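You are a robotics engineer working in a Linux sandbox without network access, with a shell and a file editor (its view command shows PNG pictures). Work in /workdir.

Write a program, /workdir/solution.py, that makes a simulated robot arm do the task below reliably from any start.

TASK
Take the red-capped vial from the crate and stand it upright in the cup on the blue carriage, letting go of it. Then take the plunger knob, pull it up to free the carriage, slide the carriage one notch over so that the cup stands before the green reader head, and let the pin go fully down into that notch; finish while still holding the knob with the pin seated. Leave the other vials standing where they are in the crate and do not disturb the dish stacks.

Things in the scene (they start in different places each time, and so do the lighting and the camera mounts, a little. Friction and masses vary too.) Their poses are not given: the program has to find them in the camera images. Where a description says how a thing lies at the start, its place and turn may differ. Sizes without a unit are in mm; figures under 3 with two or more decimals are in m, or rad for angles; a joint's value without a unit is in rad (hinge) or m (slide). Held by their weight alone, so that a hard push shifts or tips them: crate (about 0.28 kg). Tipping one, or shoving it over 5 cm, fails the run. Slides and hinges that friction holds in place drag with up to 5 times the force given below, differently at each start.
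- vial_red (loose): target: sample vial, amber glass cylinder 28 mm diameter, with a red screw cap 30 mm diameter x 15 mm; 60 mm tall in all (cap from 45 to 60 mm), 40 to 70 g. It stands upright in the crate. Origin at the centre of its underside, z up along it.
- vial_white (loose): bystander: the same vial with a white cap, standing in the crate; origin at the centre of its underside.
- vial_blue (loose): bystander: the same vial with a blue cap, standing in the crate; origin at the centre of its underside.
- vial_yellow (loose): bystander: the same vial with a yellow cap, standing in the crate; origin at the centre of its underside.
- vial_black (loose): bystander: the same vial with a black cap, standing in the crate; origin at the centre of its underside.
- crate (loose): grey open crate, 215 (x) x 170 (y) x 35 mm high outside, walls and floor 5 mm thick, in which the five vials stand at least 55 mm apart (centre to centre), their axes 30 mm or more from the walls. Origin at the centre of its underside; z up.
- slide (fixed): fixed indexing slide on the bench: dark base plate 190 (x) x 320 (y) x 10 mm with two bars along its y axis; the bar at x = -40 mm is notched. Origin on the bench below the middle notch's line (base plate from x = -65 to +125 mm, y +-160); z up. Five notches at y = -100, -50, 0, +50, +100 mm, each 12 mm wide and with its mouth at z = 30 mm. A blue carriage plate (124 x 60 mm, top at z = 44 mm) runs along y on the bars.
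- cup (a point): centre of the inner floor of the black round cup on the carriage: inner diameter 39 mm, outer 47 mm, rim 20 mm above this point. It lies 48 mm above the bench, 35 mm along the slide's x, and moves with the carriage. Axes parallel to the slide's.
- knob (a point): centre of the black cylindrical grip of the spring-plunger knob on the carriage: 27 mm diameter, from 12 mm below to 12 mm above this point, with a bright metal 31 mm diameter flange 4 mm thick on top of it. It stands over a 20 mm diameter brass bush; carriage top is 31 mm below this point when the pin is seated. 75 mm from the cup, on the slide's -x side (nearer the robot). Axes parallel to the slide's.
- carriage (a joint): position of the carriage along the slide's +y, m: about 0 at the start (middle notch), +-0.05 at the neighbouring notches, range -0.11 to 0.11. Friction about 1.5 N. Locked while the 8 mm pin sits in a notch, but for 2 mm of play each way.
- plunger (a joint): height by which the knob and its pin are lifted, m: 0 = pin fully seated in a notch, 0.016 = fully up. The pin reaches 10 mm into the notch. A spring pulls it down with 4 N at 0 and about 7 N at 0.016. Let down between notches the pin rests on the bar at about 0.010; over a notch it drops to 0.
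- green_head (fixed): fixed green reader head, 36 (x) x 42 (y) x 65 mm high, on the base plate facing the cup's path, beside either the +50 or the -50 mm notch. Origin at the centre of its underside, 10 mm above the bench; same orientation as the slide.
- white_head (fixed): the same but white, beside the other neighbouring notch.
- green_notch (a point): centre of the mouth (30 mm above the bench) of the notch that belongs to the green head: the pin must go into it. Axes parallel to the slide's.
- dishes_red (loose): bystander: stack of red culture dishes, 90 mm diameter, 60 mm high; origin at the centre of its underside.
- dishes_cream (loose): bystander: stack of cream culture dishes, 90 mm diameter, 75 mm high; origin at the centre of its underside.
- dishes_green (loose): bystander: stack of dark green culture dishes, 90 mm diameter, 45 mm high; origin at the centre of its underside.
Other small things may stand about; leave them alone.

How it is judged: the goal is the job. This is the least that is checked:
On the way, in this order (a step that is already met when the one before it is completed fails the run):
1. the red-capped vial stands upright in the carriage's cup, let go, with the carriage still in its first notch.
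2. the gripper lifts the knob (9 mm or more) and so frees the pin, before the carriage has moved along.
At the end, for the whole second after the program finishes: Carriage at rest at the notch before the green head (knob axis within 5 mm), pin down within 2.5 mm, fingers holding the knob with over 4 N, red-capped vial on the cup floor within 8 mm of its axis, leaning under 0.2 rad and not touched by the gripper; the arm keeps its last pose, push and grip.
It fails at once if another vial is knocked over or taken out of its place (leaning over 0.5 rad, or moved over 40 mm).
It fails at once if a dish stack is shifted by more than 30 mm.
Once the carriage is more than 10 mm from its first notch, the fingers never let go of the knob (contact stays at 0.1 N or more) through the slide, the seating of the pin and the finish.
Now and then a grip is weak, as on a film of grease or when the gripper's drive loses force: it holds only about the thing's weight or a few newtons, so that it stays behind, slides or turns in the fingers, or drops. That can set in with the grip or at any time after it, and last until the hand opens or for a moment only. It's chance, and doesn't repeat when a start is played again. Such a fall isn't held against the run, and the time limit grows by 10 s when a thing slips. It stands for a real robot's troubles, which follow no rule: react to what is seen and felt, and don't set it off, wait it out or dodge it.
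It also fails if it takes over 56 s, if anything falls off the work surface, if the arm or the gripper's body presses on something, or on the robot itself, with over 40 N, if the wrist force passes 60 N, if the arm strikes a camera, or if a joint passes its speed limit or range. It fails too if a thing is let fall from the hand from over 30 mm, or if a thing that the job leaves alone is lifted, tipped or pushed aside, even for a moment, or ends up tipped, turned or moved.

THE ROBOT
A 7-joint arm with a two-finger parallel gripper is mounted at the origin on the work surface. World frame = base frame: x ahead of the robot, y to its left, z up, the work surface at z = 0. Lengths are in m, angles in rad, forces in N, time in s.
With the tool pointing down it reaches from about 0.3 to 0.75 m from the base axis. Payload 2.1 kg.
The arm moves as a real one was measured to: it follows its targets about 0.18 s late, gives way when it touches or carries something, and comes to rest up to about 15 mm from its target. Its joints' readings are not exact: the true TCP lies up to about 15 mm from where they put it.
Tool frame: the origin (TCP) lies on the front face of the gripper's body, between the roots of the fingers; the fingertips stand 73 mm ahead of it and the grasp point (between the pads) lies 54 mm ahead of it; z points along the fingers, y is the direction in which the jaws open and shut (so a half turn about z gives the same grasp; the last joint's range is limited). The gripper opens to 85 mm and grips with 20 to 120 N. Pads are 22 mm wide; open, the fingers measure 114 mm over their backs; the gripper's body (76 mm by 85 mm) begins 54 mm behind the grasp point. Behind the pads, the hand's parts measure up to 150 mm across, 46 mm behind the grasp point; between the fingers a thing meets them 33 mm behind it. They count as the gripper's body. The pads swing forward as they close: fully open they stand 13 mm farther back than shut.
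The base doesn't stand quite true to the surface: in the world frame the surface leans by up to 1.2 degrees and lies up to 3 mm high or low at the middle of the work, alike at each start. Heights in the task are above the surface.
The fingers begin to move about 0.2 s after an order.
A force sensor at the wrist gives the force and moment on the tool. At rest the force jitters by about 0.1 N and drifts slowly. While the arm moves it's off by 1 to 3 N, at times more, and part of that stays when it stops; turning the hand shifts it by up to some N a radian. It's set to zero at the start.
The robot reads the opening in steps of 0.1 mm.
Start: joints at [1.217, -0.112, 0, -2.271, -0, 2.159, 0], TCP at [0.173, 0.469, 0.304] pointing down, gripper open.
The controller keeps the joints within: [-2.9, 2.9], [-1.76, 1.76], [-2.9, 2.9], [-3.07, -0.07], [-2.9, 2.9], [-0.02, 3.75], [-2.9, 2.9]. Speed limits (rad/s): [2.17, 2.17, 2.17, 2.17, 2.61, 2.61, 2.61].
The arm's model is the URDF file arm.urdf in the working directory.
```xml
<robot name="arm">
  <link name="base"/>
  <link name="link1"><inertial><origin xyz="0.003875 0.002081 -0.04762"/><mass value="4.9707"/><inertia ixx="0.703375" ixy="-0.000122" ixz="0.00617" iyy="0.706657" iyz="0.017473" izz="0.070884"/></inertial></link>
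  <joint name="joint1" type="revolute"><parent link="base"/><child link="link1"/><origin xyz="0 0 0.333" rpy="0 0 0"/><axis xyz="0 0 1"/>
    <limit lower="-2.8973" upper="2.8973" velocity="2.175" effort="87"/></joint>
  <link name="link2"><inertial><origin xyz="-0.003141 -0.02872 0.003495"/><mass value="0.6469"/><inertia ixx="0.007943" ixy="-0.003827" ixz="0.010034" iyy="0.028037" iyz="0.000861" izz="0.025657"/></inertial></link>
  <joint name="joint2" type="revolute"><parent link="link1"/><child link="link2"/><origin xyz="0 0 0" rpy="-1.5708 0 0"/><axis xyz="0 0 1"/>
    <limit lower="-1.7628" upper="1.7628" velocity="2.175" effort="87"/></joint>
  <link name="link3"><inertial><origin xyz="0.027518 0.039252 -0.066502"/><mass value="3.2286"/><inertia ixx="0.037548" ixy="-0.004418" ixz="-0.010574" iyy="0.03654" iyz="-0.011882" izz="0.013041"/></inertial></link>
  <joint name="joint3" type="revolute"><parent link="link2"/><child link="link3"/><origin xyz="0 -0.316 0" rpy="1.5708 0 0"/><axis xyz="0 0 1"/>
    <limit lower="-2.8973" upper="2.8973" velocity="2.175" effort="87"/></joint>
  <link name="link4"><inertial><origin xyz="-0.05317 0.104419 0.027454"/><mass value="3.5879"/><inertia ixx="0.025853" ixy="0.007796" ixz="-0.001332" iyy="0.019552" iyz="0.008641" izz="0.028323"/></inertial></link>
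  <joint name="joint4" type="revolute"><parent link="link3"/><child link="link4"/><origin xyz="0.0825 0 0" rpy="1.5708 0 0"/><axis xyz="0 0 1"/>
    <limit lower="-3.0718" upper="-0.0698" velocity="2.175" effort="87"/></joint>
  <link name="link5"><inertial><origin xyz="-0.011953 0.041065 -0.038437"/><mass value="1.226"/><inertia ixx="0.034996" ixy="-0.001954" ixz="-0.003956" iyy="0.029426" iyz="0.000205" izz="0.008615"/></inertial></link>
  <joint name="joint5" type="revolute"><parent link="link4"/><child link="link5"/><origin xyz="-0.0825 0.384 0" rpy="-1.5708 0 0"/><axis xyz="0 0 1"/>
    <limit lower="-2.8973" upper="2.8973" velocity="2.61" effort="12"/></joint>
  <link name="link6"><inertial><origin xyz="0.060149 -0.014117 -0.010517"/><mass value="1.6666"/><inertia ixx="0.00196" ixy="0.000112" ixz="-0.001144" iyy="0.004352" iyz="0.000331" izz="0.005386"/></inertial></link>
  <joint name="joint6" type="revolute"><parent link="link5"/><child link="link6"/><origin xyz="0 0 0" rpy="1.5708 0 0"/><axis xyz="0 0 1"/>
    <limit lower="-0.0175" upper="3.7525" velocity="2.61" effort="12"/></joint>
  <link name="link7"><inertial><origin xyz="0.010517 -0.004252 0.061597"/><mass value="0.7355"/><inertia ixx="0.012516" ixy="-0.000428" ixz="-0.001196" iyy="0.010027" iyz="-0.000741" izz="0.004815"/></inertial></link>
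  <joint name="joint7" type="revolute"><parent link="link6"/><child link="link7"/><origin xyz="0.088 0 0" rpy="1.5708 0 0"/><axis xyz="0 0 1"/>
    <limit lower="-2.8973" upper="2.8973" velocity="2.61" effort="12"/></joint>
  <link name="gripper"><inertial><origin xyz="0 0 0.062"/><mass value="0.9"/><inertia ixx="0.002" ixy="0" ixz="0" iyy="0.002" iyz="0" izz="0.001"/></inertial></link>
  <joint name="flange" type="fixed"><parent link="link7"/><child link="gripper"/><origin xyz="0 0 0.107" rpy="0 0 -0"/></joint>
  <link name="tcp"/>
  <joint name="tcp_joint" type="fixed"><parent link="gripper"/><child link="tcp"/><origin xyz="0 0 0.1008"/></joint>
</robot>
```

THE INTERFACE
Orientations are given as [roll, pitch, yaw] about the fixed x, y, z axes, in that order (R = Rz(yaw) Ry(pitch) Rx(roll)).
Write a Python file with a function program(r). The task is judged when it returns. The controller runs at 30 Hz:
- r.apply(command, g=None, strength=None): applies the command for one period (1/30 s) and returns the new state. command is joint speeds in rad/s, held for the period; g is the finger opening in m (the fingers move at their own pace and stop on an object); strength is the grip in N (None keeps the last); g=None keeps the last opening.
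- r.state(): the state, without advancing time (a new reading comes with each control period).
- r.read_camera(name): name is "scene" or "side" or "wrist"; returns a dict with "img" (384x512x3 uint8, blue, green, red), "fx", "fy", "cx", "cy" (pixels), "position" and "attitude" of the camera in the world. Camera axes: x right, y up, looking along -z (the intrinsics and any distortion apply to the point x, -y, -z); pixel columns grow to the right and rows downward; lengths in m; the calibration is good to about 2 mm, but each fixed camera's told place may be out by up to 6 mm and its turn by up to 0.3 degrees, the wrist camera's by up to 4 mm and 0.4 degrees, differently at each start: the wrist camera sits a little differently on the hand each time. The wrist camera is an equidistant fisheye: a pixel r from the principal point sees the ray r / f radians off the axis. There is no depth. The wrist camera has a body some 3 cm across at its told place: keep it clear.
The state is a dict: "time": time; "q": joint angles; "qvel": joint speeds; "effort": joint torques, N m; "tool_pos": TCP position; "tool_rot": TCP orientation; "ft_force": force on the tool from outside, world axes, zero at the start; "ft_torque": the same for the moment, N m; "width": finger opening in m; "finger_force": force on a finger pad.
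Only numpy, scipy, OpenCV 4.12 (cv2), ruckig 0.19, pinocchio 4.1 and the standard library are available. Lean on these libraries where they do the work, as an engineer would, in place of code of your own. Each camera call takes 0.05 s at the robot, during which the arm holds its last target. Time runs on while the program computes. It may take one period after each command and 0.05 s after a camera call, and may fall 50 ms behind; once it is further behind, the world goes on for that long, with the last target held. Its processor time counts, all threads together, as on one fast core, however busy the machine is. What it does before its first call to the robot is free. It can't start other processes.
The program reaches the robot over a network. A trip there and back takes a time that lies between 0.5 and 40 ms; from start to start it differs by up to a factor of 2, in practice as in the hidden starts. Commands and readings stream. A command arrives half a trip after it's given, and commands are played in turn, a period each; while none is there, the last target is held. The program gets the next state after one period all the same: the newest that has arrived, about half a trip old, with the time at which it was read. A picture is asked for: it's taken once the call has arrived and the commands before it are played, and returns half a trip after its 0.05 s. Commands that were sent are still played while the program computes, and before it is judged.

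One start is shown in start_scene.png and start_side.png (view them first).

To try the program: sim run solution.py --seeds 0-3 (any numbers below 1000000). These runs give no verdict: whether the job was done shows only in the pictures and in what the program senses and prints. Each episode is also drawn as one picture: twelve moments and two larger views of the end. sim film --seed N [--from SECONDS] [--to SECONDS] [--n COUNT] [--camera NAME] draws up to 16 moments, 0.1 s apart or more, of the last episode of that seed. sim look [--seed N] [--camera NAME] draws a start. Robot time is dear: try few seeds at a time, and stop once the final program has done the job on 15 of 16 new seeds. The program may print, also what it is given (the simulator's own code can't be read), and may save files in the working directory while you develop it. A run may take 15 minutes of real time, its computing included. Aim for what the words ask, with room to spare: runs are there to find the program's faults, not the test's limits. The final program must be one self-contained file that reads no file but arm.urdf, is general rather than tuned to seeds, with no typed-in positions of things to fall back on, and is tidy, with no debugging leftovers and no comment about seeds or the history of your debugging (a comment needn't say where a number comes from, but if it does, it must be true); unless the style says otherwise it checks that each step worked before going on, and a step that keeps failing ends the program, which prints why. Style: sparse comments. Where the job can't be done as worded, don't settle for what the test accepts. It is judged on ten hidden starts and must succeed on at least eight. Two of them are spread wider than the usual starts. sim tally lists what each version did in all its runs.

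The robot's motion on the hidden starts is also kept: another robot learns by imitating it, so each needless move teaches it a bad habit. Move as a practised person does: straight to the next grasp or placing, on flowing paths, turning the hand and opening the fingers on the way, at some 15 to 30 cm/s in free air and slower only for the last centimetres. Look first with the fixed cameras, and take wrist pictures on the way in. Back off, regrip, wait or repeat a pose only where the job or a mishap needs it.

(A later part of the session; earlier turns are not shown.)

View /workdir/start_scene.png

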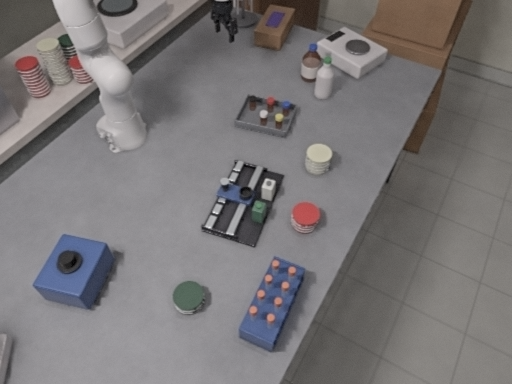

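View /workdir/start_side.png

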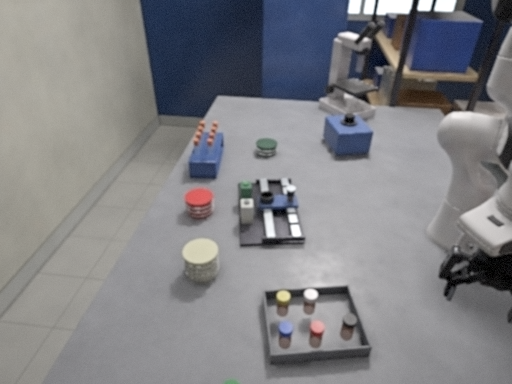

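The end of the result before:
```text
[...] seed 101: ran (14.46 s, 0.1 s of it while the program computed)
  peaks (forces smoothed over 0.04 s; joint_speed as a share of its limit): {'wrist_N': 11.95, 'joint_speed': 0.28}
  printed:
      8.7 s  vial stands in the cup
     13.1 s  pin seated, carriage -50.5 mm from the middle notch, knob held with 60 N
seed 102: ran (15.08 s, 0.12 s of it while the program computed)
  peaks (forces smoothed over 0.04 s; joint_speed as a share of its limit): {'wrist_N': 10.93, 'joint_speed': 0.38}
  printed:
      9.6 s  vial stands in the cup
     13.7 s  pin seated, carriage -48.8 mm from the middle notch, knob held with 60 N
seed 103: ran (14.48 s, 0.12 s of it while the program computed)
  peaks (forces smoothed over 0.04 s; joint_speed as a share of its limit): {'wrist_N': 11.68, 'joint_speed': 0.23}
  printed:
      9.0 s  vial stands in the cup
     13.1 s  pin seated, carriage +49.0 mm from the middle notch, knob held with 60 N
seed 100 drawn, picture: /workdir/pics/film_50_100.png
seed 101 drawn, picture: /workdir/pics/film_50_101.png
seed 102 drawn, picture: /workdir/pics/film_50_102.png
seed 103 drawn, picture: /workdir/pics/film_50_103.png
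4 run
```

```bash
cd /workdir; cat > ends.py <<'EOF'
import sys,glob,cv2,numpy as np
rows=[]
for s in sys.argv[1:]:
    f=max(glob.glob(f'pics/film_*_{s}.png'),key=lambda p:int(p.split('_')[1]))
    im=cv2.imread(f)
    a=cv2.resize(im[30:200,60:240],None,fx=2.2,fy=2.2)[:370];b=cv2.resize(im[480:650,960:1140],None,fx=2.2,fy=2.2)[:370]
    r=np.hstack([a,b,im[755:1125,100:500],cv2.resize(im[800:1085,700:1080],(494,370))]);cv2.putText(r,s,(5,25),0,.8,(0,255,255),2);rows.append(r)
cv2.imwrite('pics/ends.png',np.vstack(rows))
EOF
python ends.py 100 101 102 103
```

View /workdir/pics/ends.png

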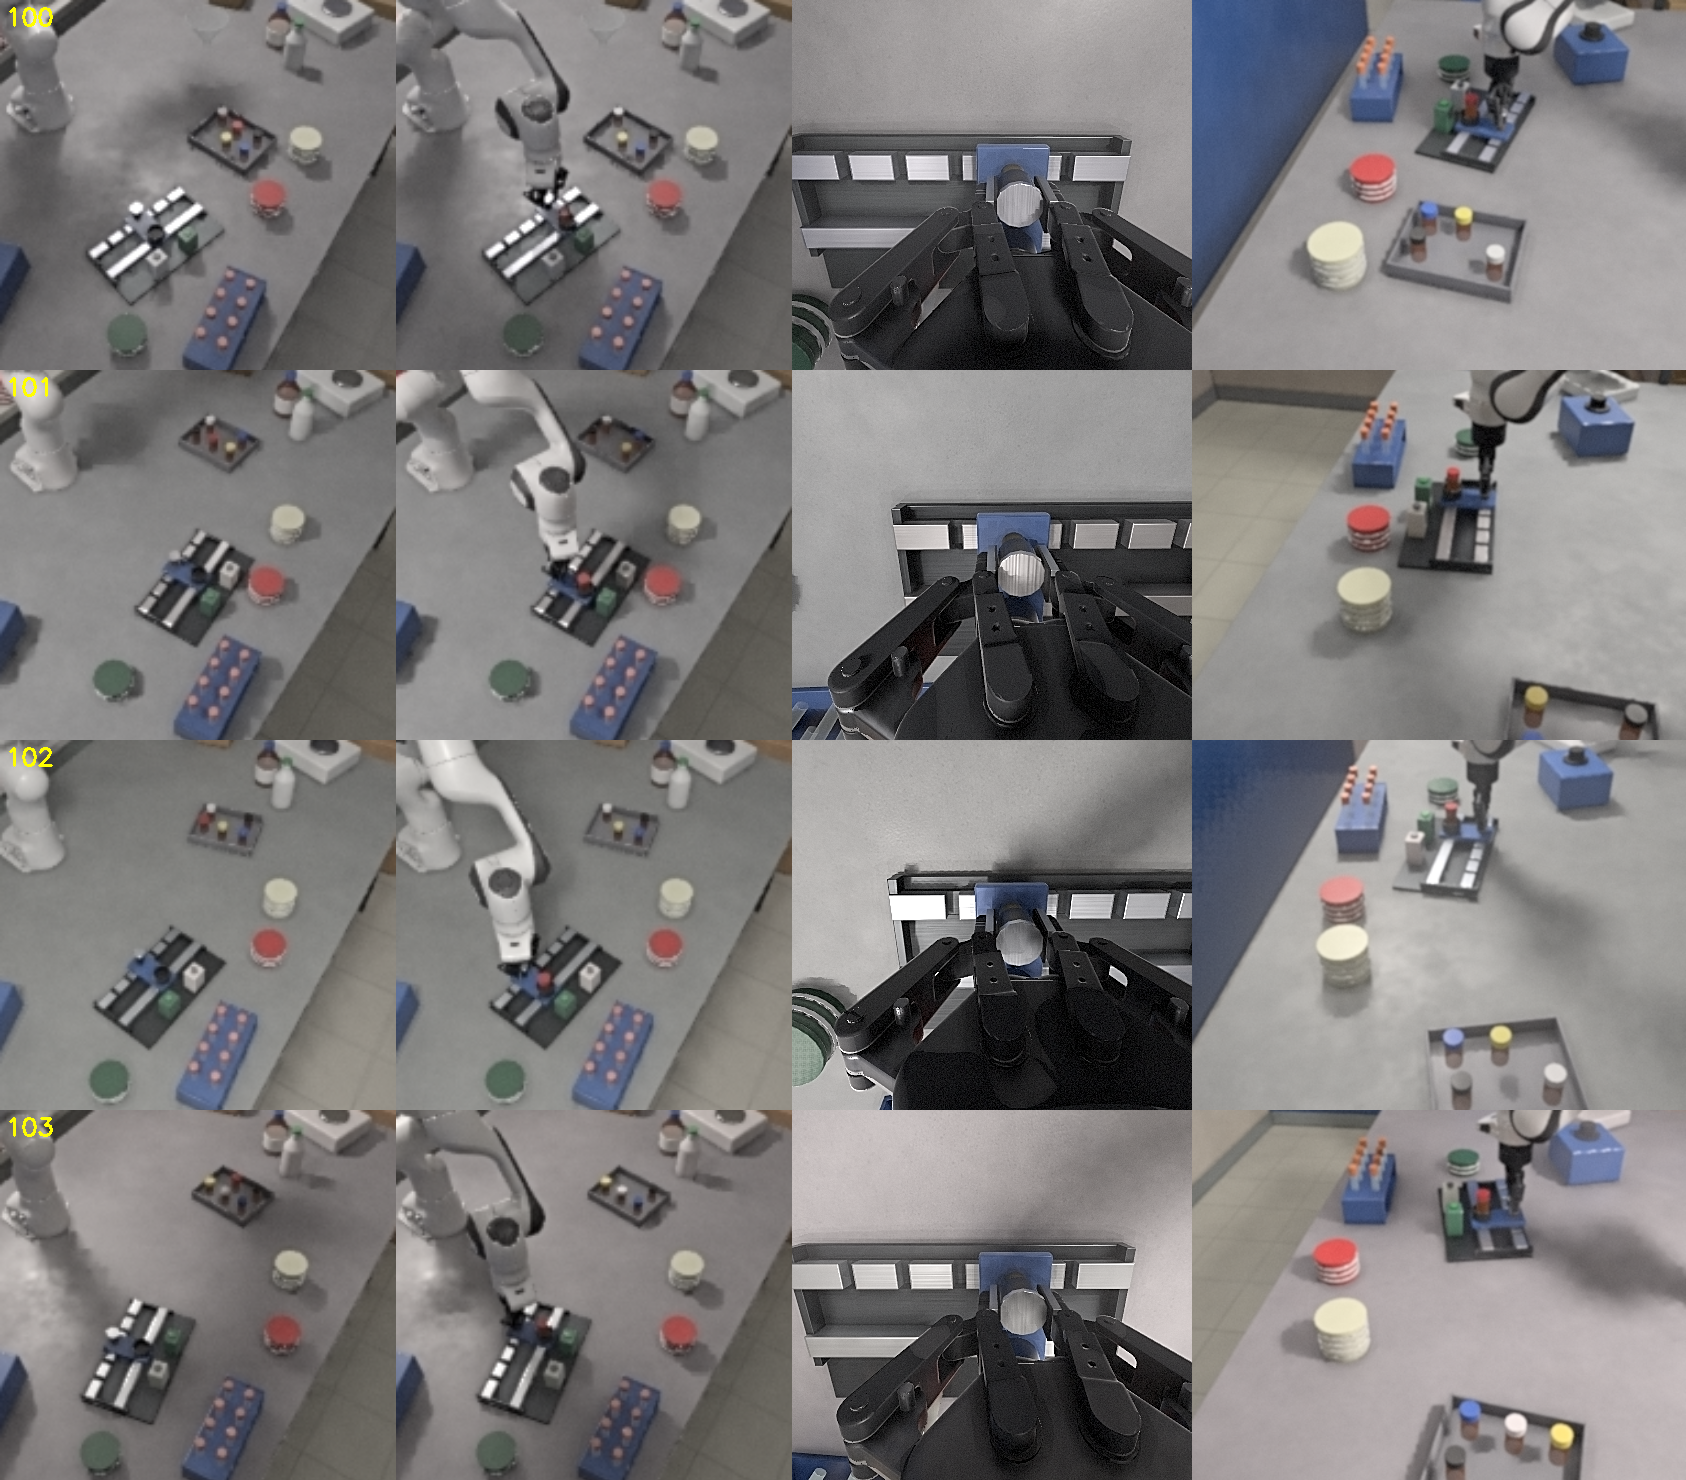

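```bash
cd /workdir; sim run solution.py --seeds 104-107 2>&1 | cut -c1-170; python ends.py 104 105 106 107
```

View /workdir/pics/ends.png

```text
seed 104: ran (14.31 s, 0.12 s of it while the program computed)
  peaks (forces smoothed over 0.04 s; joint_speed as a share of its limit): {'wrist_N': 9.49, 'joint_speed': 0.37}
  printed:
      8.9 s  vial stands in the cup
     12.9 s  pin seated, carriage +48.9 mm from the middle notch, knob held with 60 N
seed 105: ran (15.48 s, 0.11 s of it while the program computed)
  peaks (forces smoothed over 0.04 s; joint_speed as a share of its limit): {'wrist_N': 10.87, 'joint_speed': 0.38}
  printed:
      9.6 s  vial stands in the cup
     14.1 s  pin seated, carriage -49.0 mm from the middle notch, knob held with 60 N
seed 106: ran (13.82 s, 0.09 s of it while the program computed)
  peaks (forces smoothed over 0.04 s; joint_speed as a share of its limit): {'wrist_N': 11.65, 'joint_speed': 0.25}
  printed:
      8.3 s  vial stands in the cup
     12.5 s  pin seated, carriage +51.2 mm from the middle notch, knob held with 60 N
seed 107: ran (14.27 s, 0.12 s of it while the program computed)
  peaks (forces smoothed over 0.04 s; joint_speed as a share of its limit): {'wrist_N': 10.37, 'joint_speed': 0.28}
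  printed:
      8.5 s  vial stands in the cup
     12.9 s  pin seated, carriage -49.7 mm from the middle notch, knob held with 60 N
seed 104 drawn, picture: /workdir/pics/film_54_104.png
seed 105 drawn, picture: /workdir/pics/film_54_105.png
seed 106 drawn, picture: /workdir/pics/film_54_106.png
seed 107 drawn, picture: /workdir/pics/film_54_107.png
4 run
```

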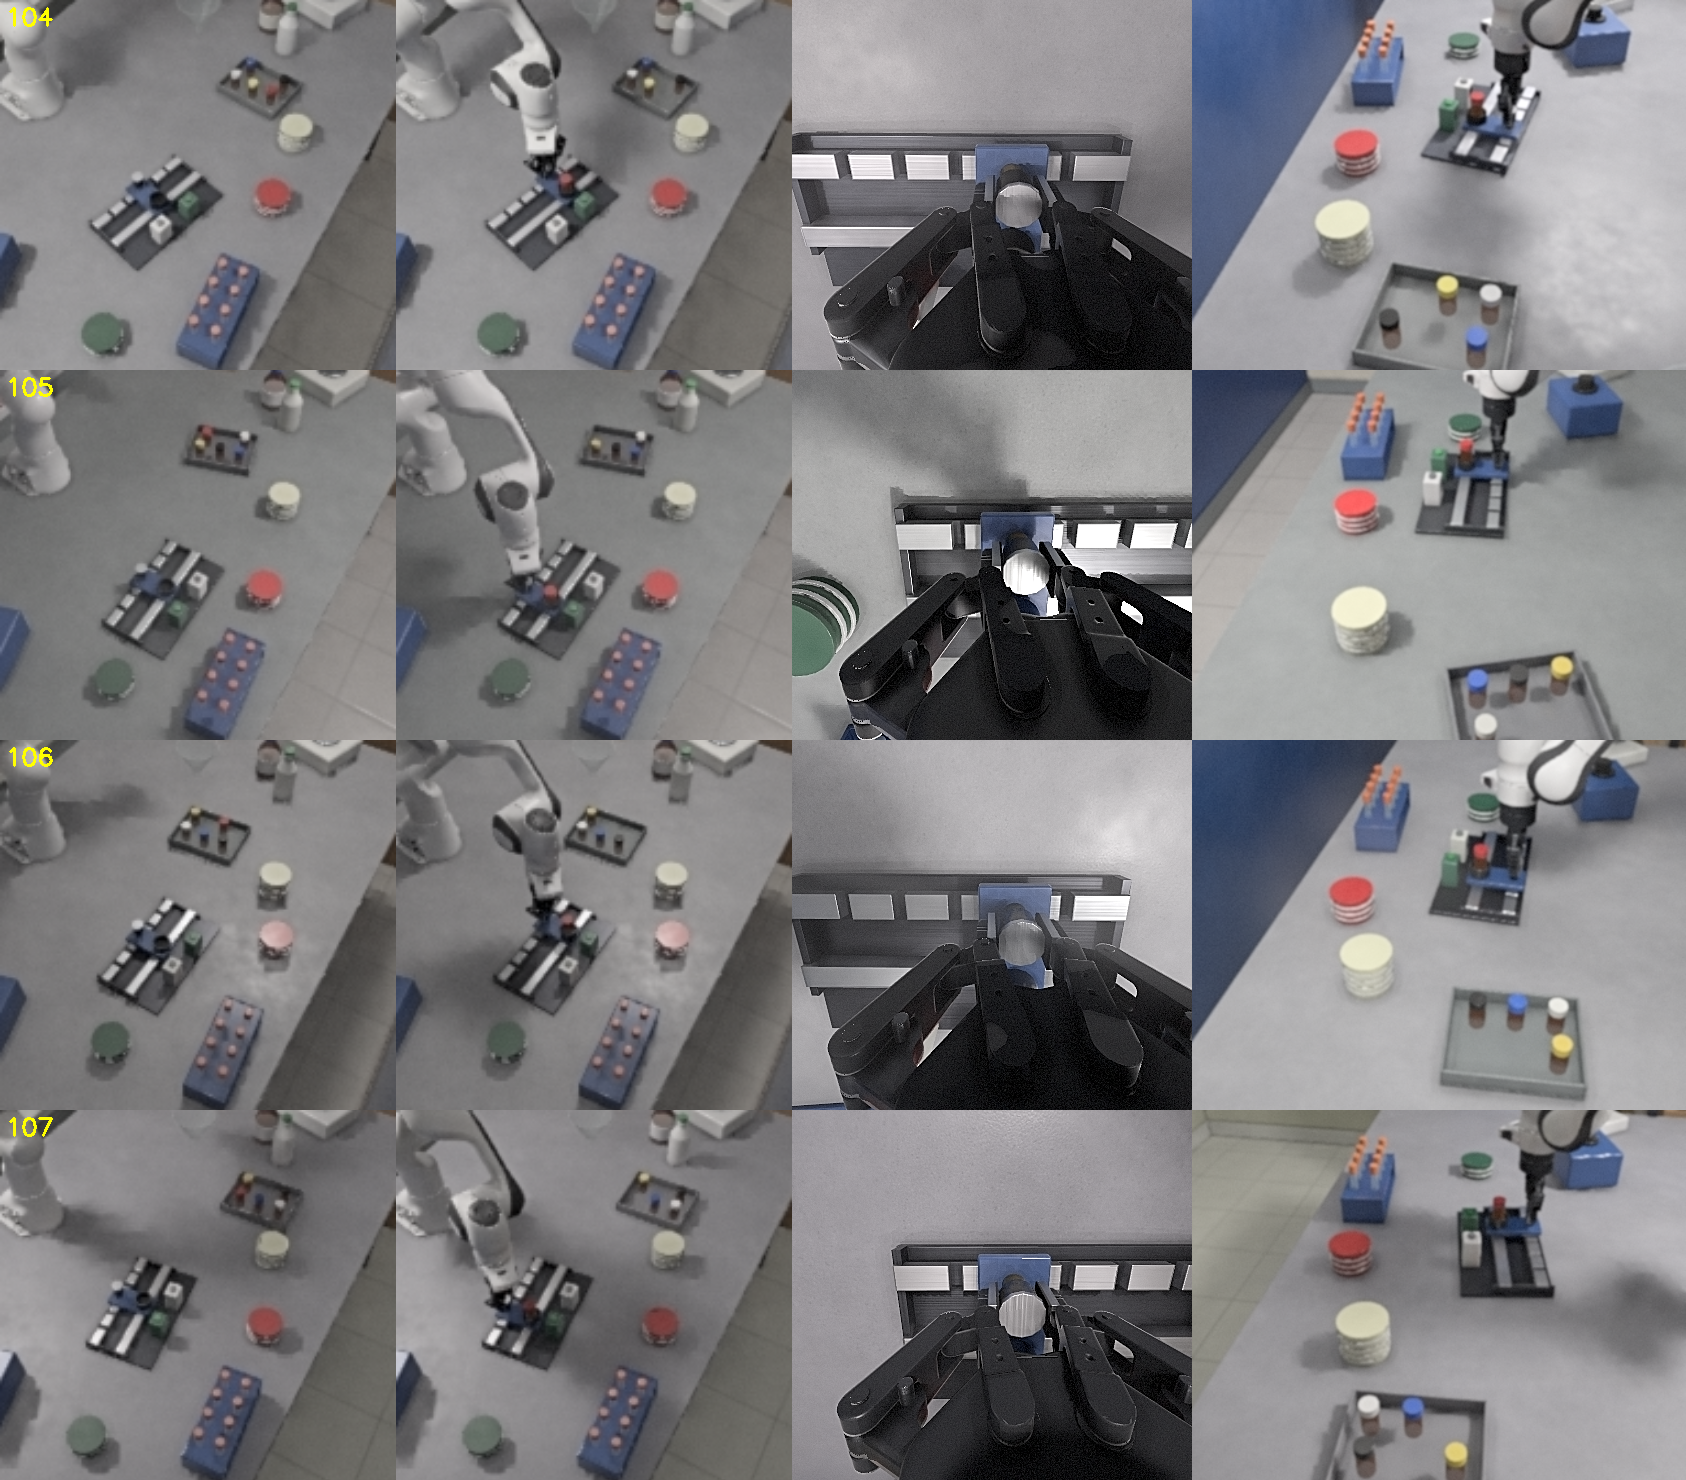

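```bash
cd /workdir; sim run solution.py --seeds 108-111 2>&1 | cut -c1-170; python ends.py 108 109 110 111
```

View /workdir/pics/ends.png

```text
seed 108: ran (13.7 s, 0.11 s of it while the program computed)
  peaks (forces smoothed over 0.04 s; joint_speed as a share of its limit): {'wrist_N': 12.56, 'joint_speed': 0.25}
  printed:
      8.3 s  vial stands in the cup
     12.3 s  pin seated, carriage -48.5 mm from the middle notch, knob held with 61 N
seed 109: ran (13.96 s, 0.1 s of it while the program computed)
  peaks (forces smoothed over 0.04 s; joint_speed as a share of its limit): {'wrist_N': 9.31, 'joint_speed': 0.3}
  printed:
      8.6 s  vial stands in the cup
     12.6 s  pin seated, carriage +49.5 mm from the middle notch, knob held with 60 N
seed 110: ran (15.07 s, 0.08 s of it while the program computed)
  peaks (forces smoothed over 0.04 s; joint_speed as a share of its limit): {'wrist_N': 11.05, 'joint_speed': 0.26}
  printed:
      4.3 s  weak grip: the vial is set down again
      9.6 s  vial stands in the cup
     13.7 s  pin seated, carriage +49.6 mm from the middle notch, knob held with 60 N
seed 111: ran (14.27 s, 0.09 s of it while the program computed)
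  peaks (forces smoothed over 0.04 s; joint_speed as a share of its limit): {'wrist_N': 10.28, 'joint_speed': 0.22}
  printed:
      8.8 s  vial stands in the cup
     12.9 s  pin seated, carriage +48.3 mm from the middle notch, knob held with 60 N
seed 108 drawn, picture: /workdir/pics/film_58_108.png
seed 109 drawn, picture: /workdir/pics/film_58_109.png
seed 110 drawn, picture: /workdir/pics/film_58_110.png
seed 111 drawn, picture: /workdir/pics/film_58_111.png
4 run
```

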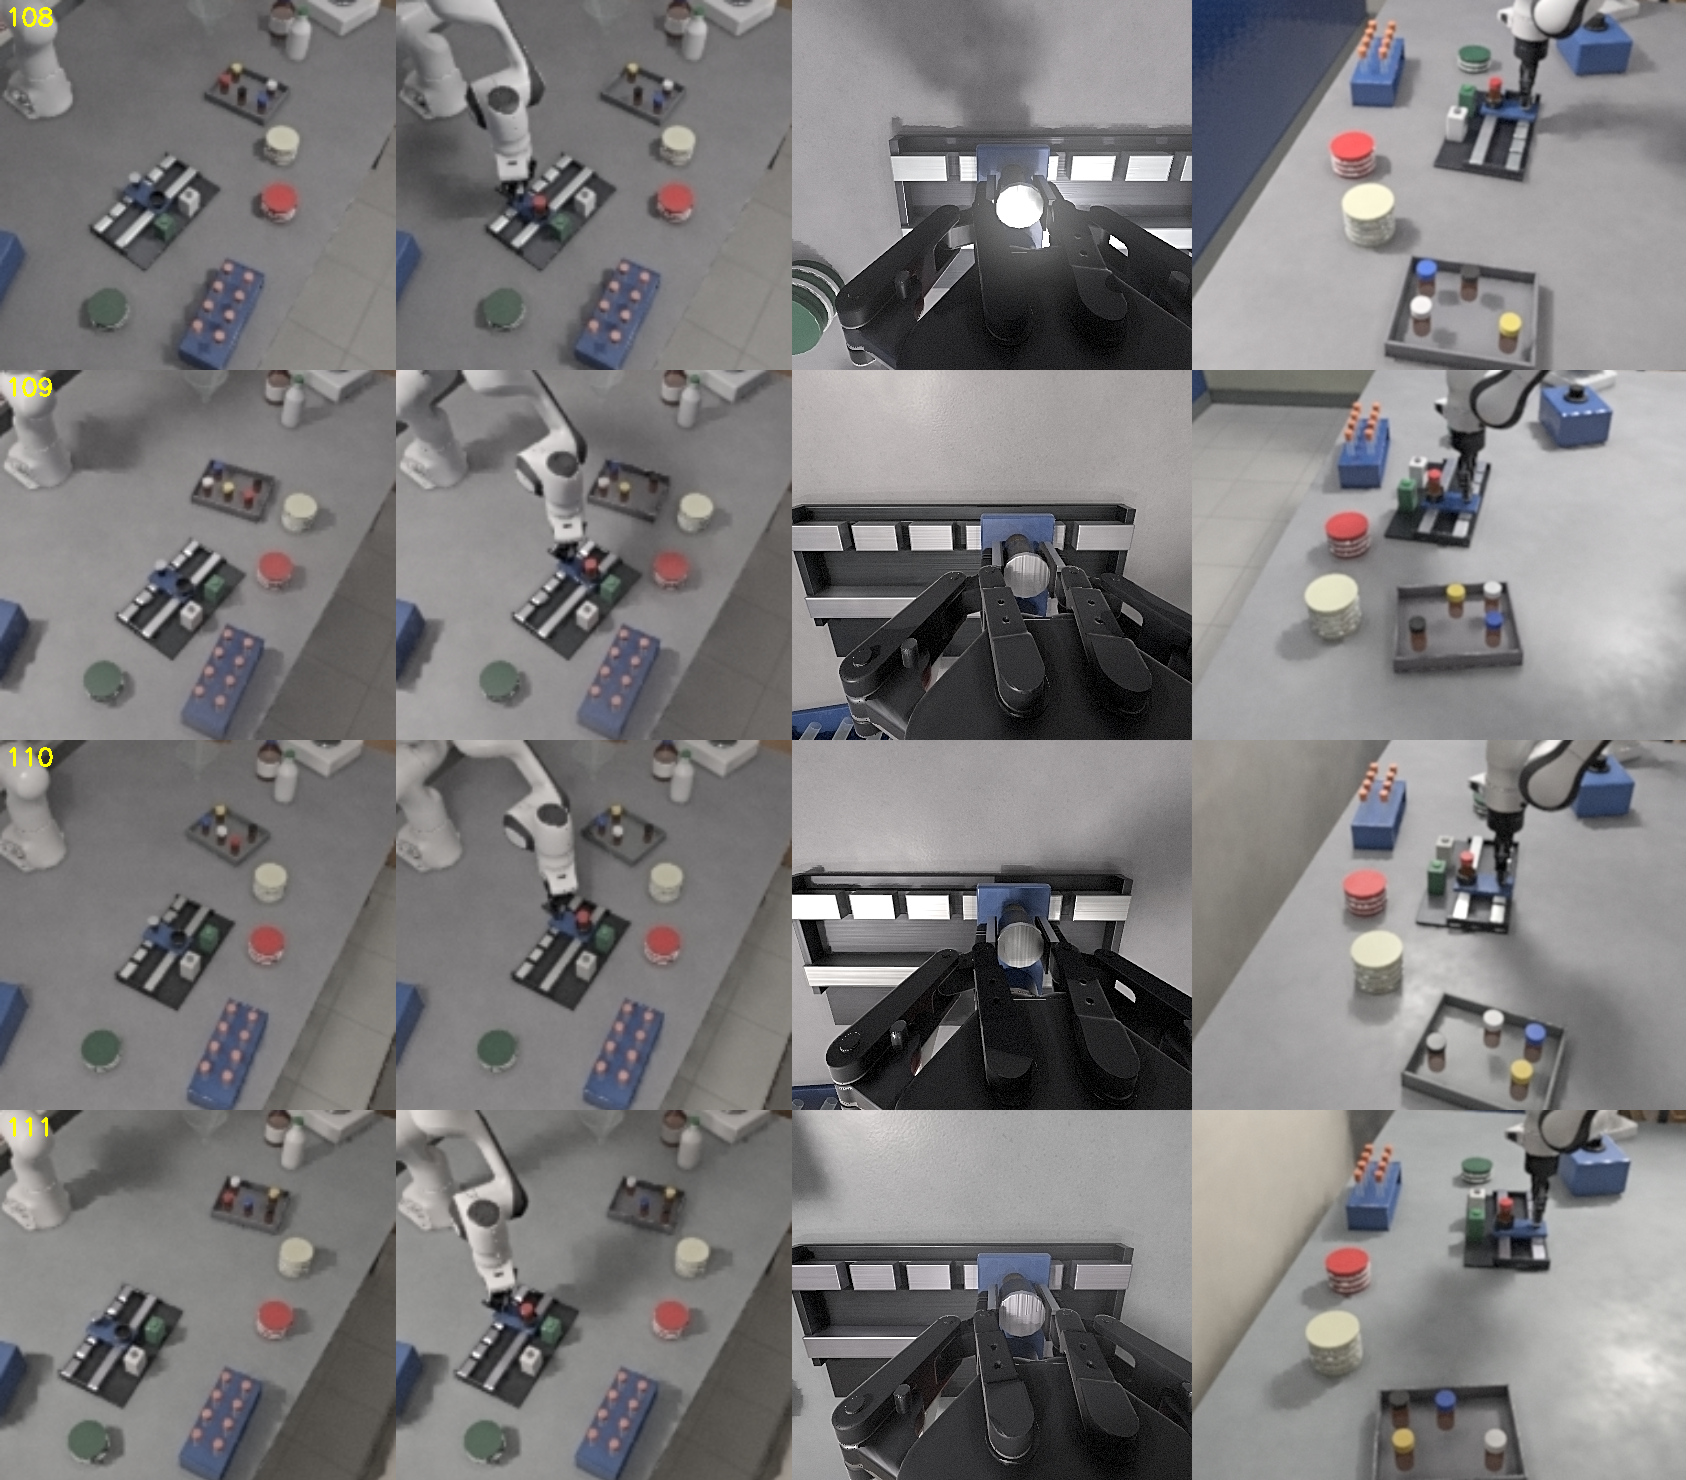

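```bash
cd /workdir; sim run solution.py --seeds 112-115 2>&1 | cut -c1-170; python ends.py 112 113 114 115; sim tally | cut -c1-220 | tail -50
```

View /workdir/pics/ends.png

```text
seed 112: ran (13.7 s, 0.12 s of it while the program computed)
  peaks (forces smoothed over 0.04 s; joint_speed as a share of its limit): {'wrist_N': 9.95, 'joint_speed': 0.27}
  printed:
      8.1 s  vial stands in the cup
     12.3 s  pin seated, carriage +50.1 mm from the middle notch, knob held with 61 N
seed 113: ran (14.28 s, 0.11 s of it while the program computed)
  peaks (forces smoothed over 0.04 s; joint_speed as a share of its limit): {'wrist_N': 9.45, 'joint_speed': 0.25}
  printed:
      8.6 s  vial stands in the cup
     12.9 s  pin seated, carriage -50.2 mm from the middle notch, knob held with 60 N
seed 114: ran (14.22 s, 0.12 s of it while the program computed)
  peaks (forces smoothed over 0.04 s; joint_speed as a share of its limit): {'wrist_N': 11.39, 'joint_speed': 0.25}
  printed:
      8.7 s  vial stands in the cup
     12.8 s  pin seated, carriage +48.9 mm from the middle notch, knob held with 60 N
seed 115: ran (14.5 s, 0.11 s of it while the program computed)
  peaks (forces smoothed over 0.04 s; joint_speed as a share of its limit): {'wrist_N': 10.56, 'joint_speed': 0.26}
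  printed:
      8.7 s  vial stands in the cup
     13.1 s  pin seated, carriage -49.7 mm from the middle notch, knob held with 60 N
seed 112 drawn, picture: /workdir/pics/film_62_112.png
seed 113 drawn, picture: /workdir/pics/film_62_113.png
seed 114 drawn, picture: /workdir/pics/film_62_114.png
seed 115 drawn, picture: /workdir/pics/film_62_115.png
4 run
versions 1-3: 11 runs
version 4, dev.py: 2 runs, on seeds 1-2; peak wrist force 0 N, highest fall 0 mm, largest shift of a thing to be left alone 0 mm
version 5, dev.py: 2 runs, on seeds 1-2; peak wrist force 16 N, highest fall 0 mm, largest shift of a thing to be left alone 0 mm
version 6, dev.py: 3 runs, on seeds 2-4; peak wrist force 34 N, highest fall 0 mm, largest shift of a thing to be left alone 0 mm
version 7, devdrop.py: 3 runs, on seeds 3-5; peak wrist force 46 N, highest fall 82 mm, largest shift of a thing to be left alone 8 mm
version 8, dev.py: 5 runs, on seeds 5-9; peak wrist force 15 N, highest fall 0 mm, largest shift of a thing to be left alone 0 mm
version 9, devdrop.py: 6 runs, on seeds 4-9; peak wrist force 21 N, highest fall 63 mm, largest shift of a thing to be left alone 20 mm
version 10, devk.py: 4 runs, on seeds 1-4; peak wrist force 12 N, highest fall 0 mm, largest shift of a thing to be left alone 0 mm
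version 11, devdrop.py: 4 runs, on seeds 10-13; peak wrist force 14 N, highest fall 93 mm, largest shift of a thing to be left alone 2 mm
version 12, dev.py: 2 runs, on seeds 3,14; peak wrist force 19 N, highest fall 0 mm, largest shift of a thing to be left alone 0 mm
version 13, devdrop.py: 2 runs, on seeds 11-12; peak wrist force 22 N, highest fall 94 mm, largest shift of a thing to be left alone 0 mm
version 14, devdrop.py: 2 runs, on seeds 11-12; peak wrist force 15 N, highest fall 73 mm, largest shift of a thing to be left alone 0 mm
version 15, solution.py as it stands: 16 runs, on seeds 100-115; peak wrist force 13 N, highest fall 0 mm, largest shift of a thing to be left alone 0 mm
```

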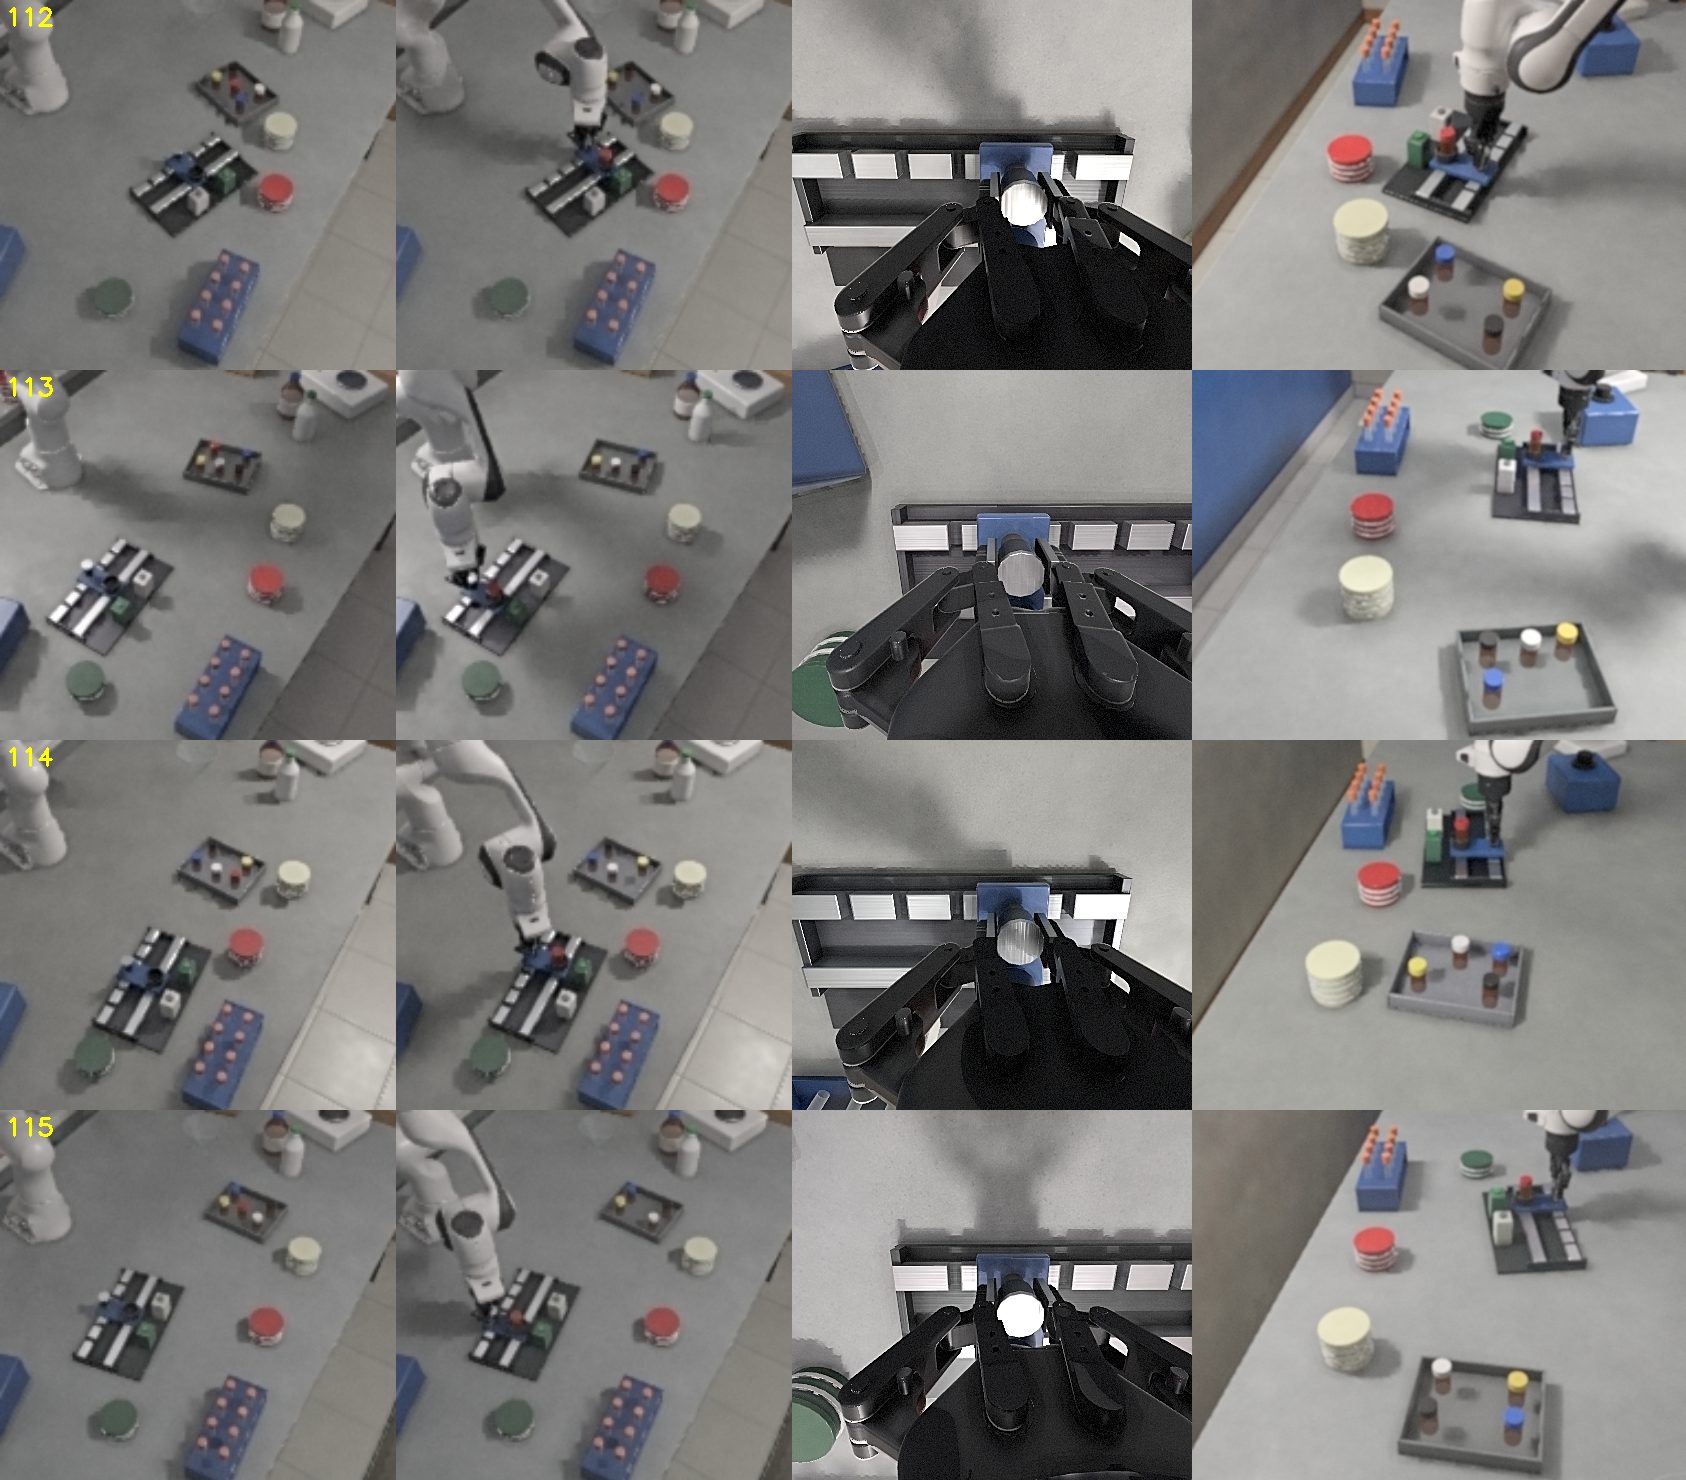

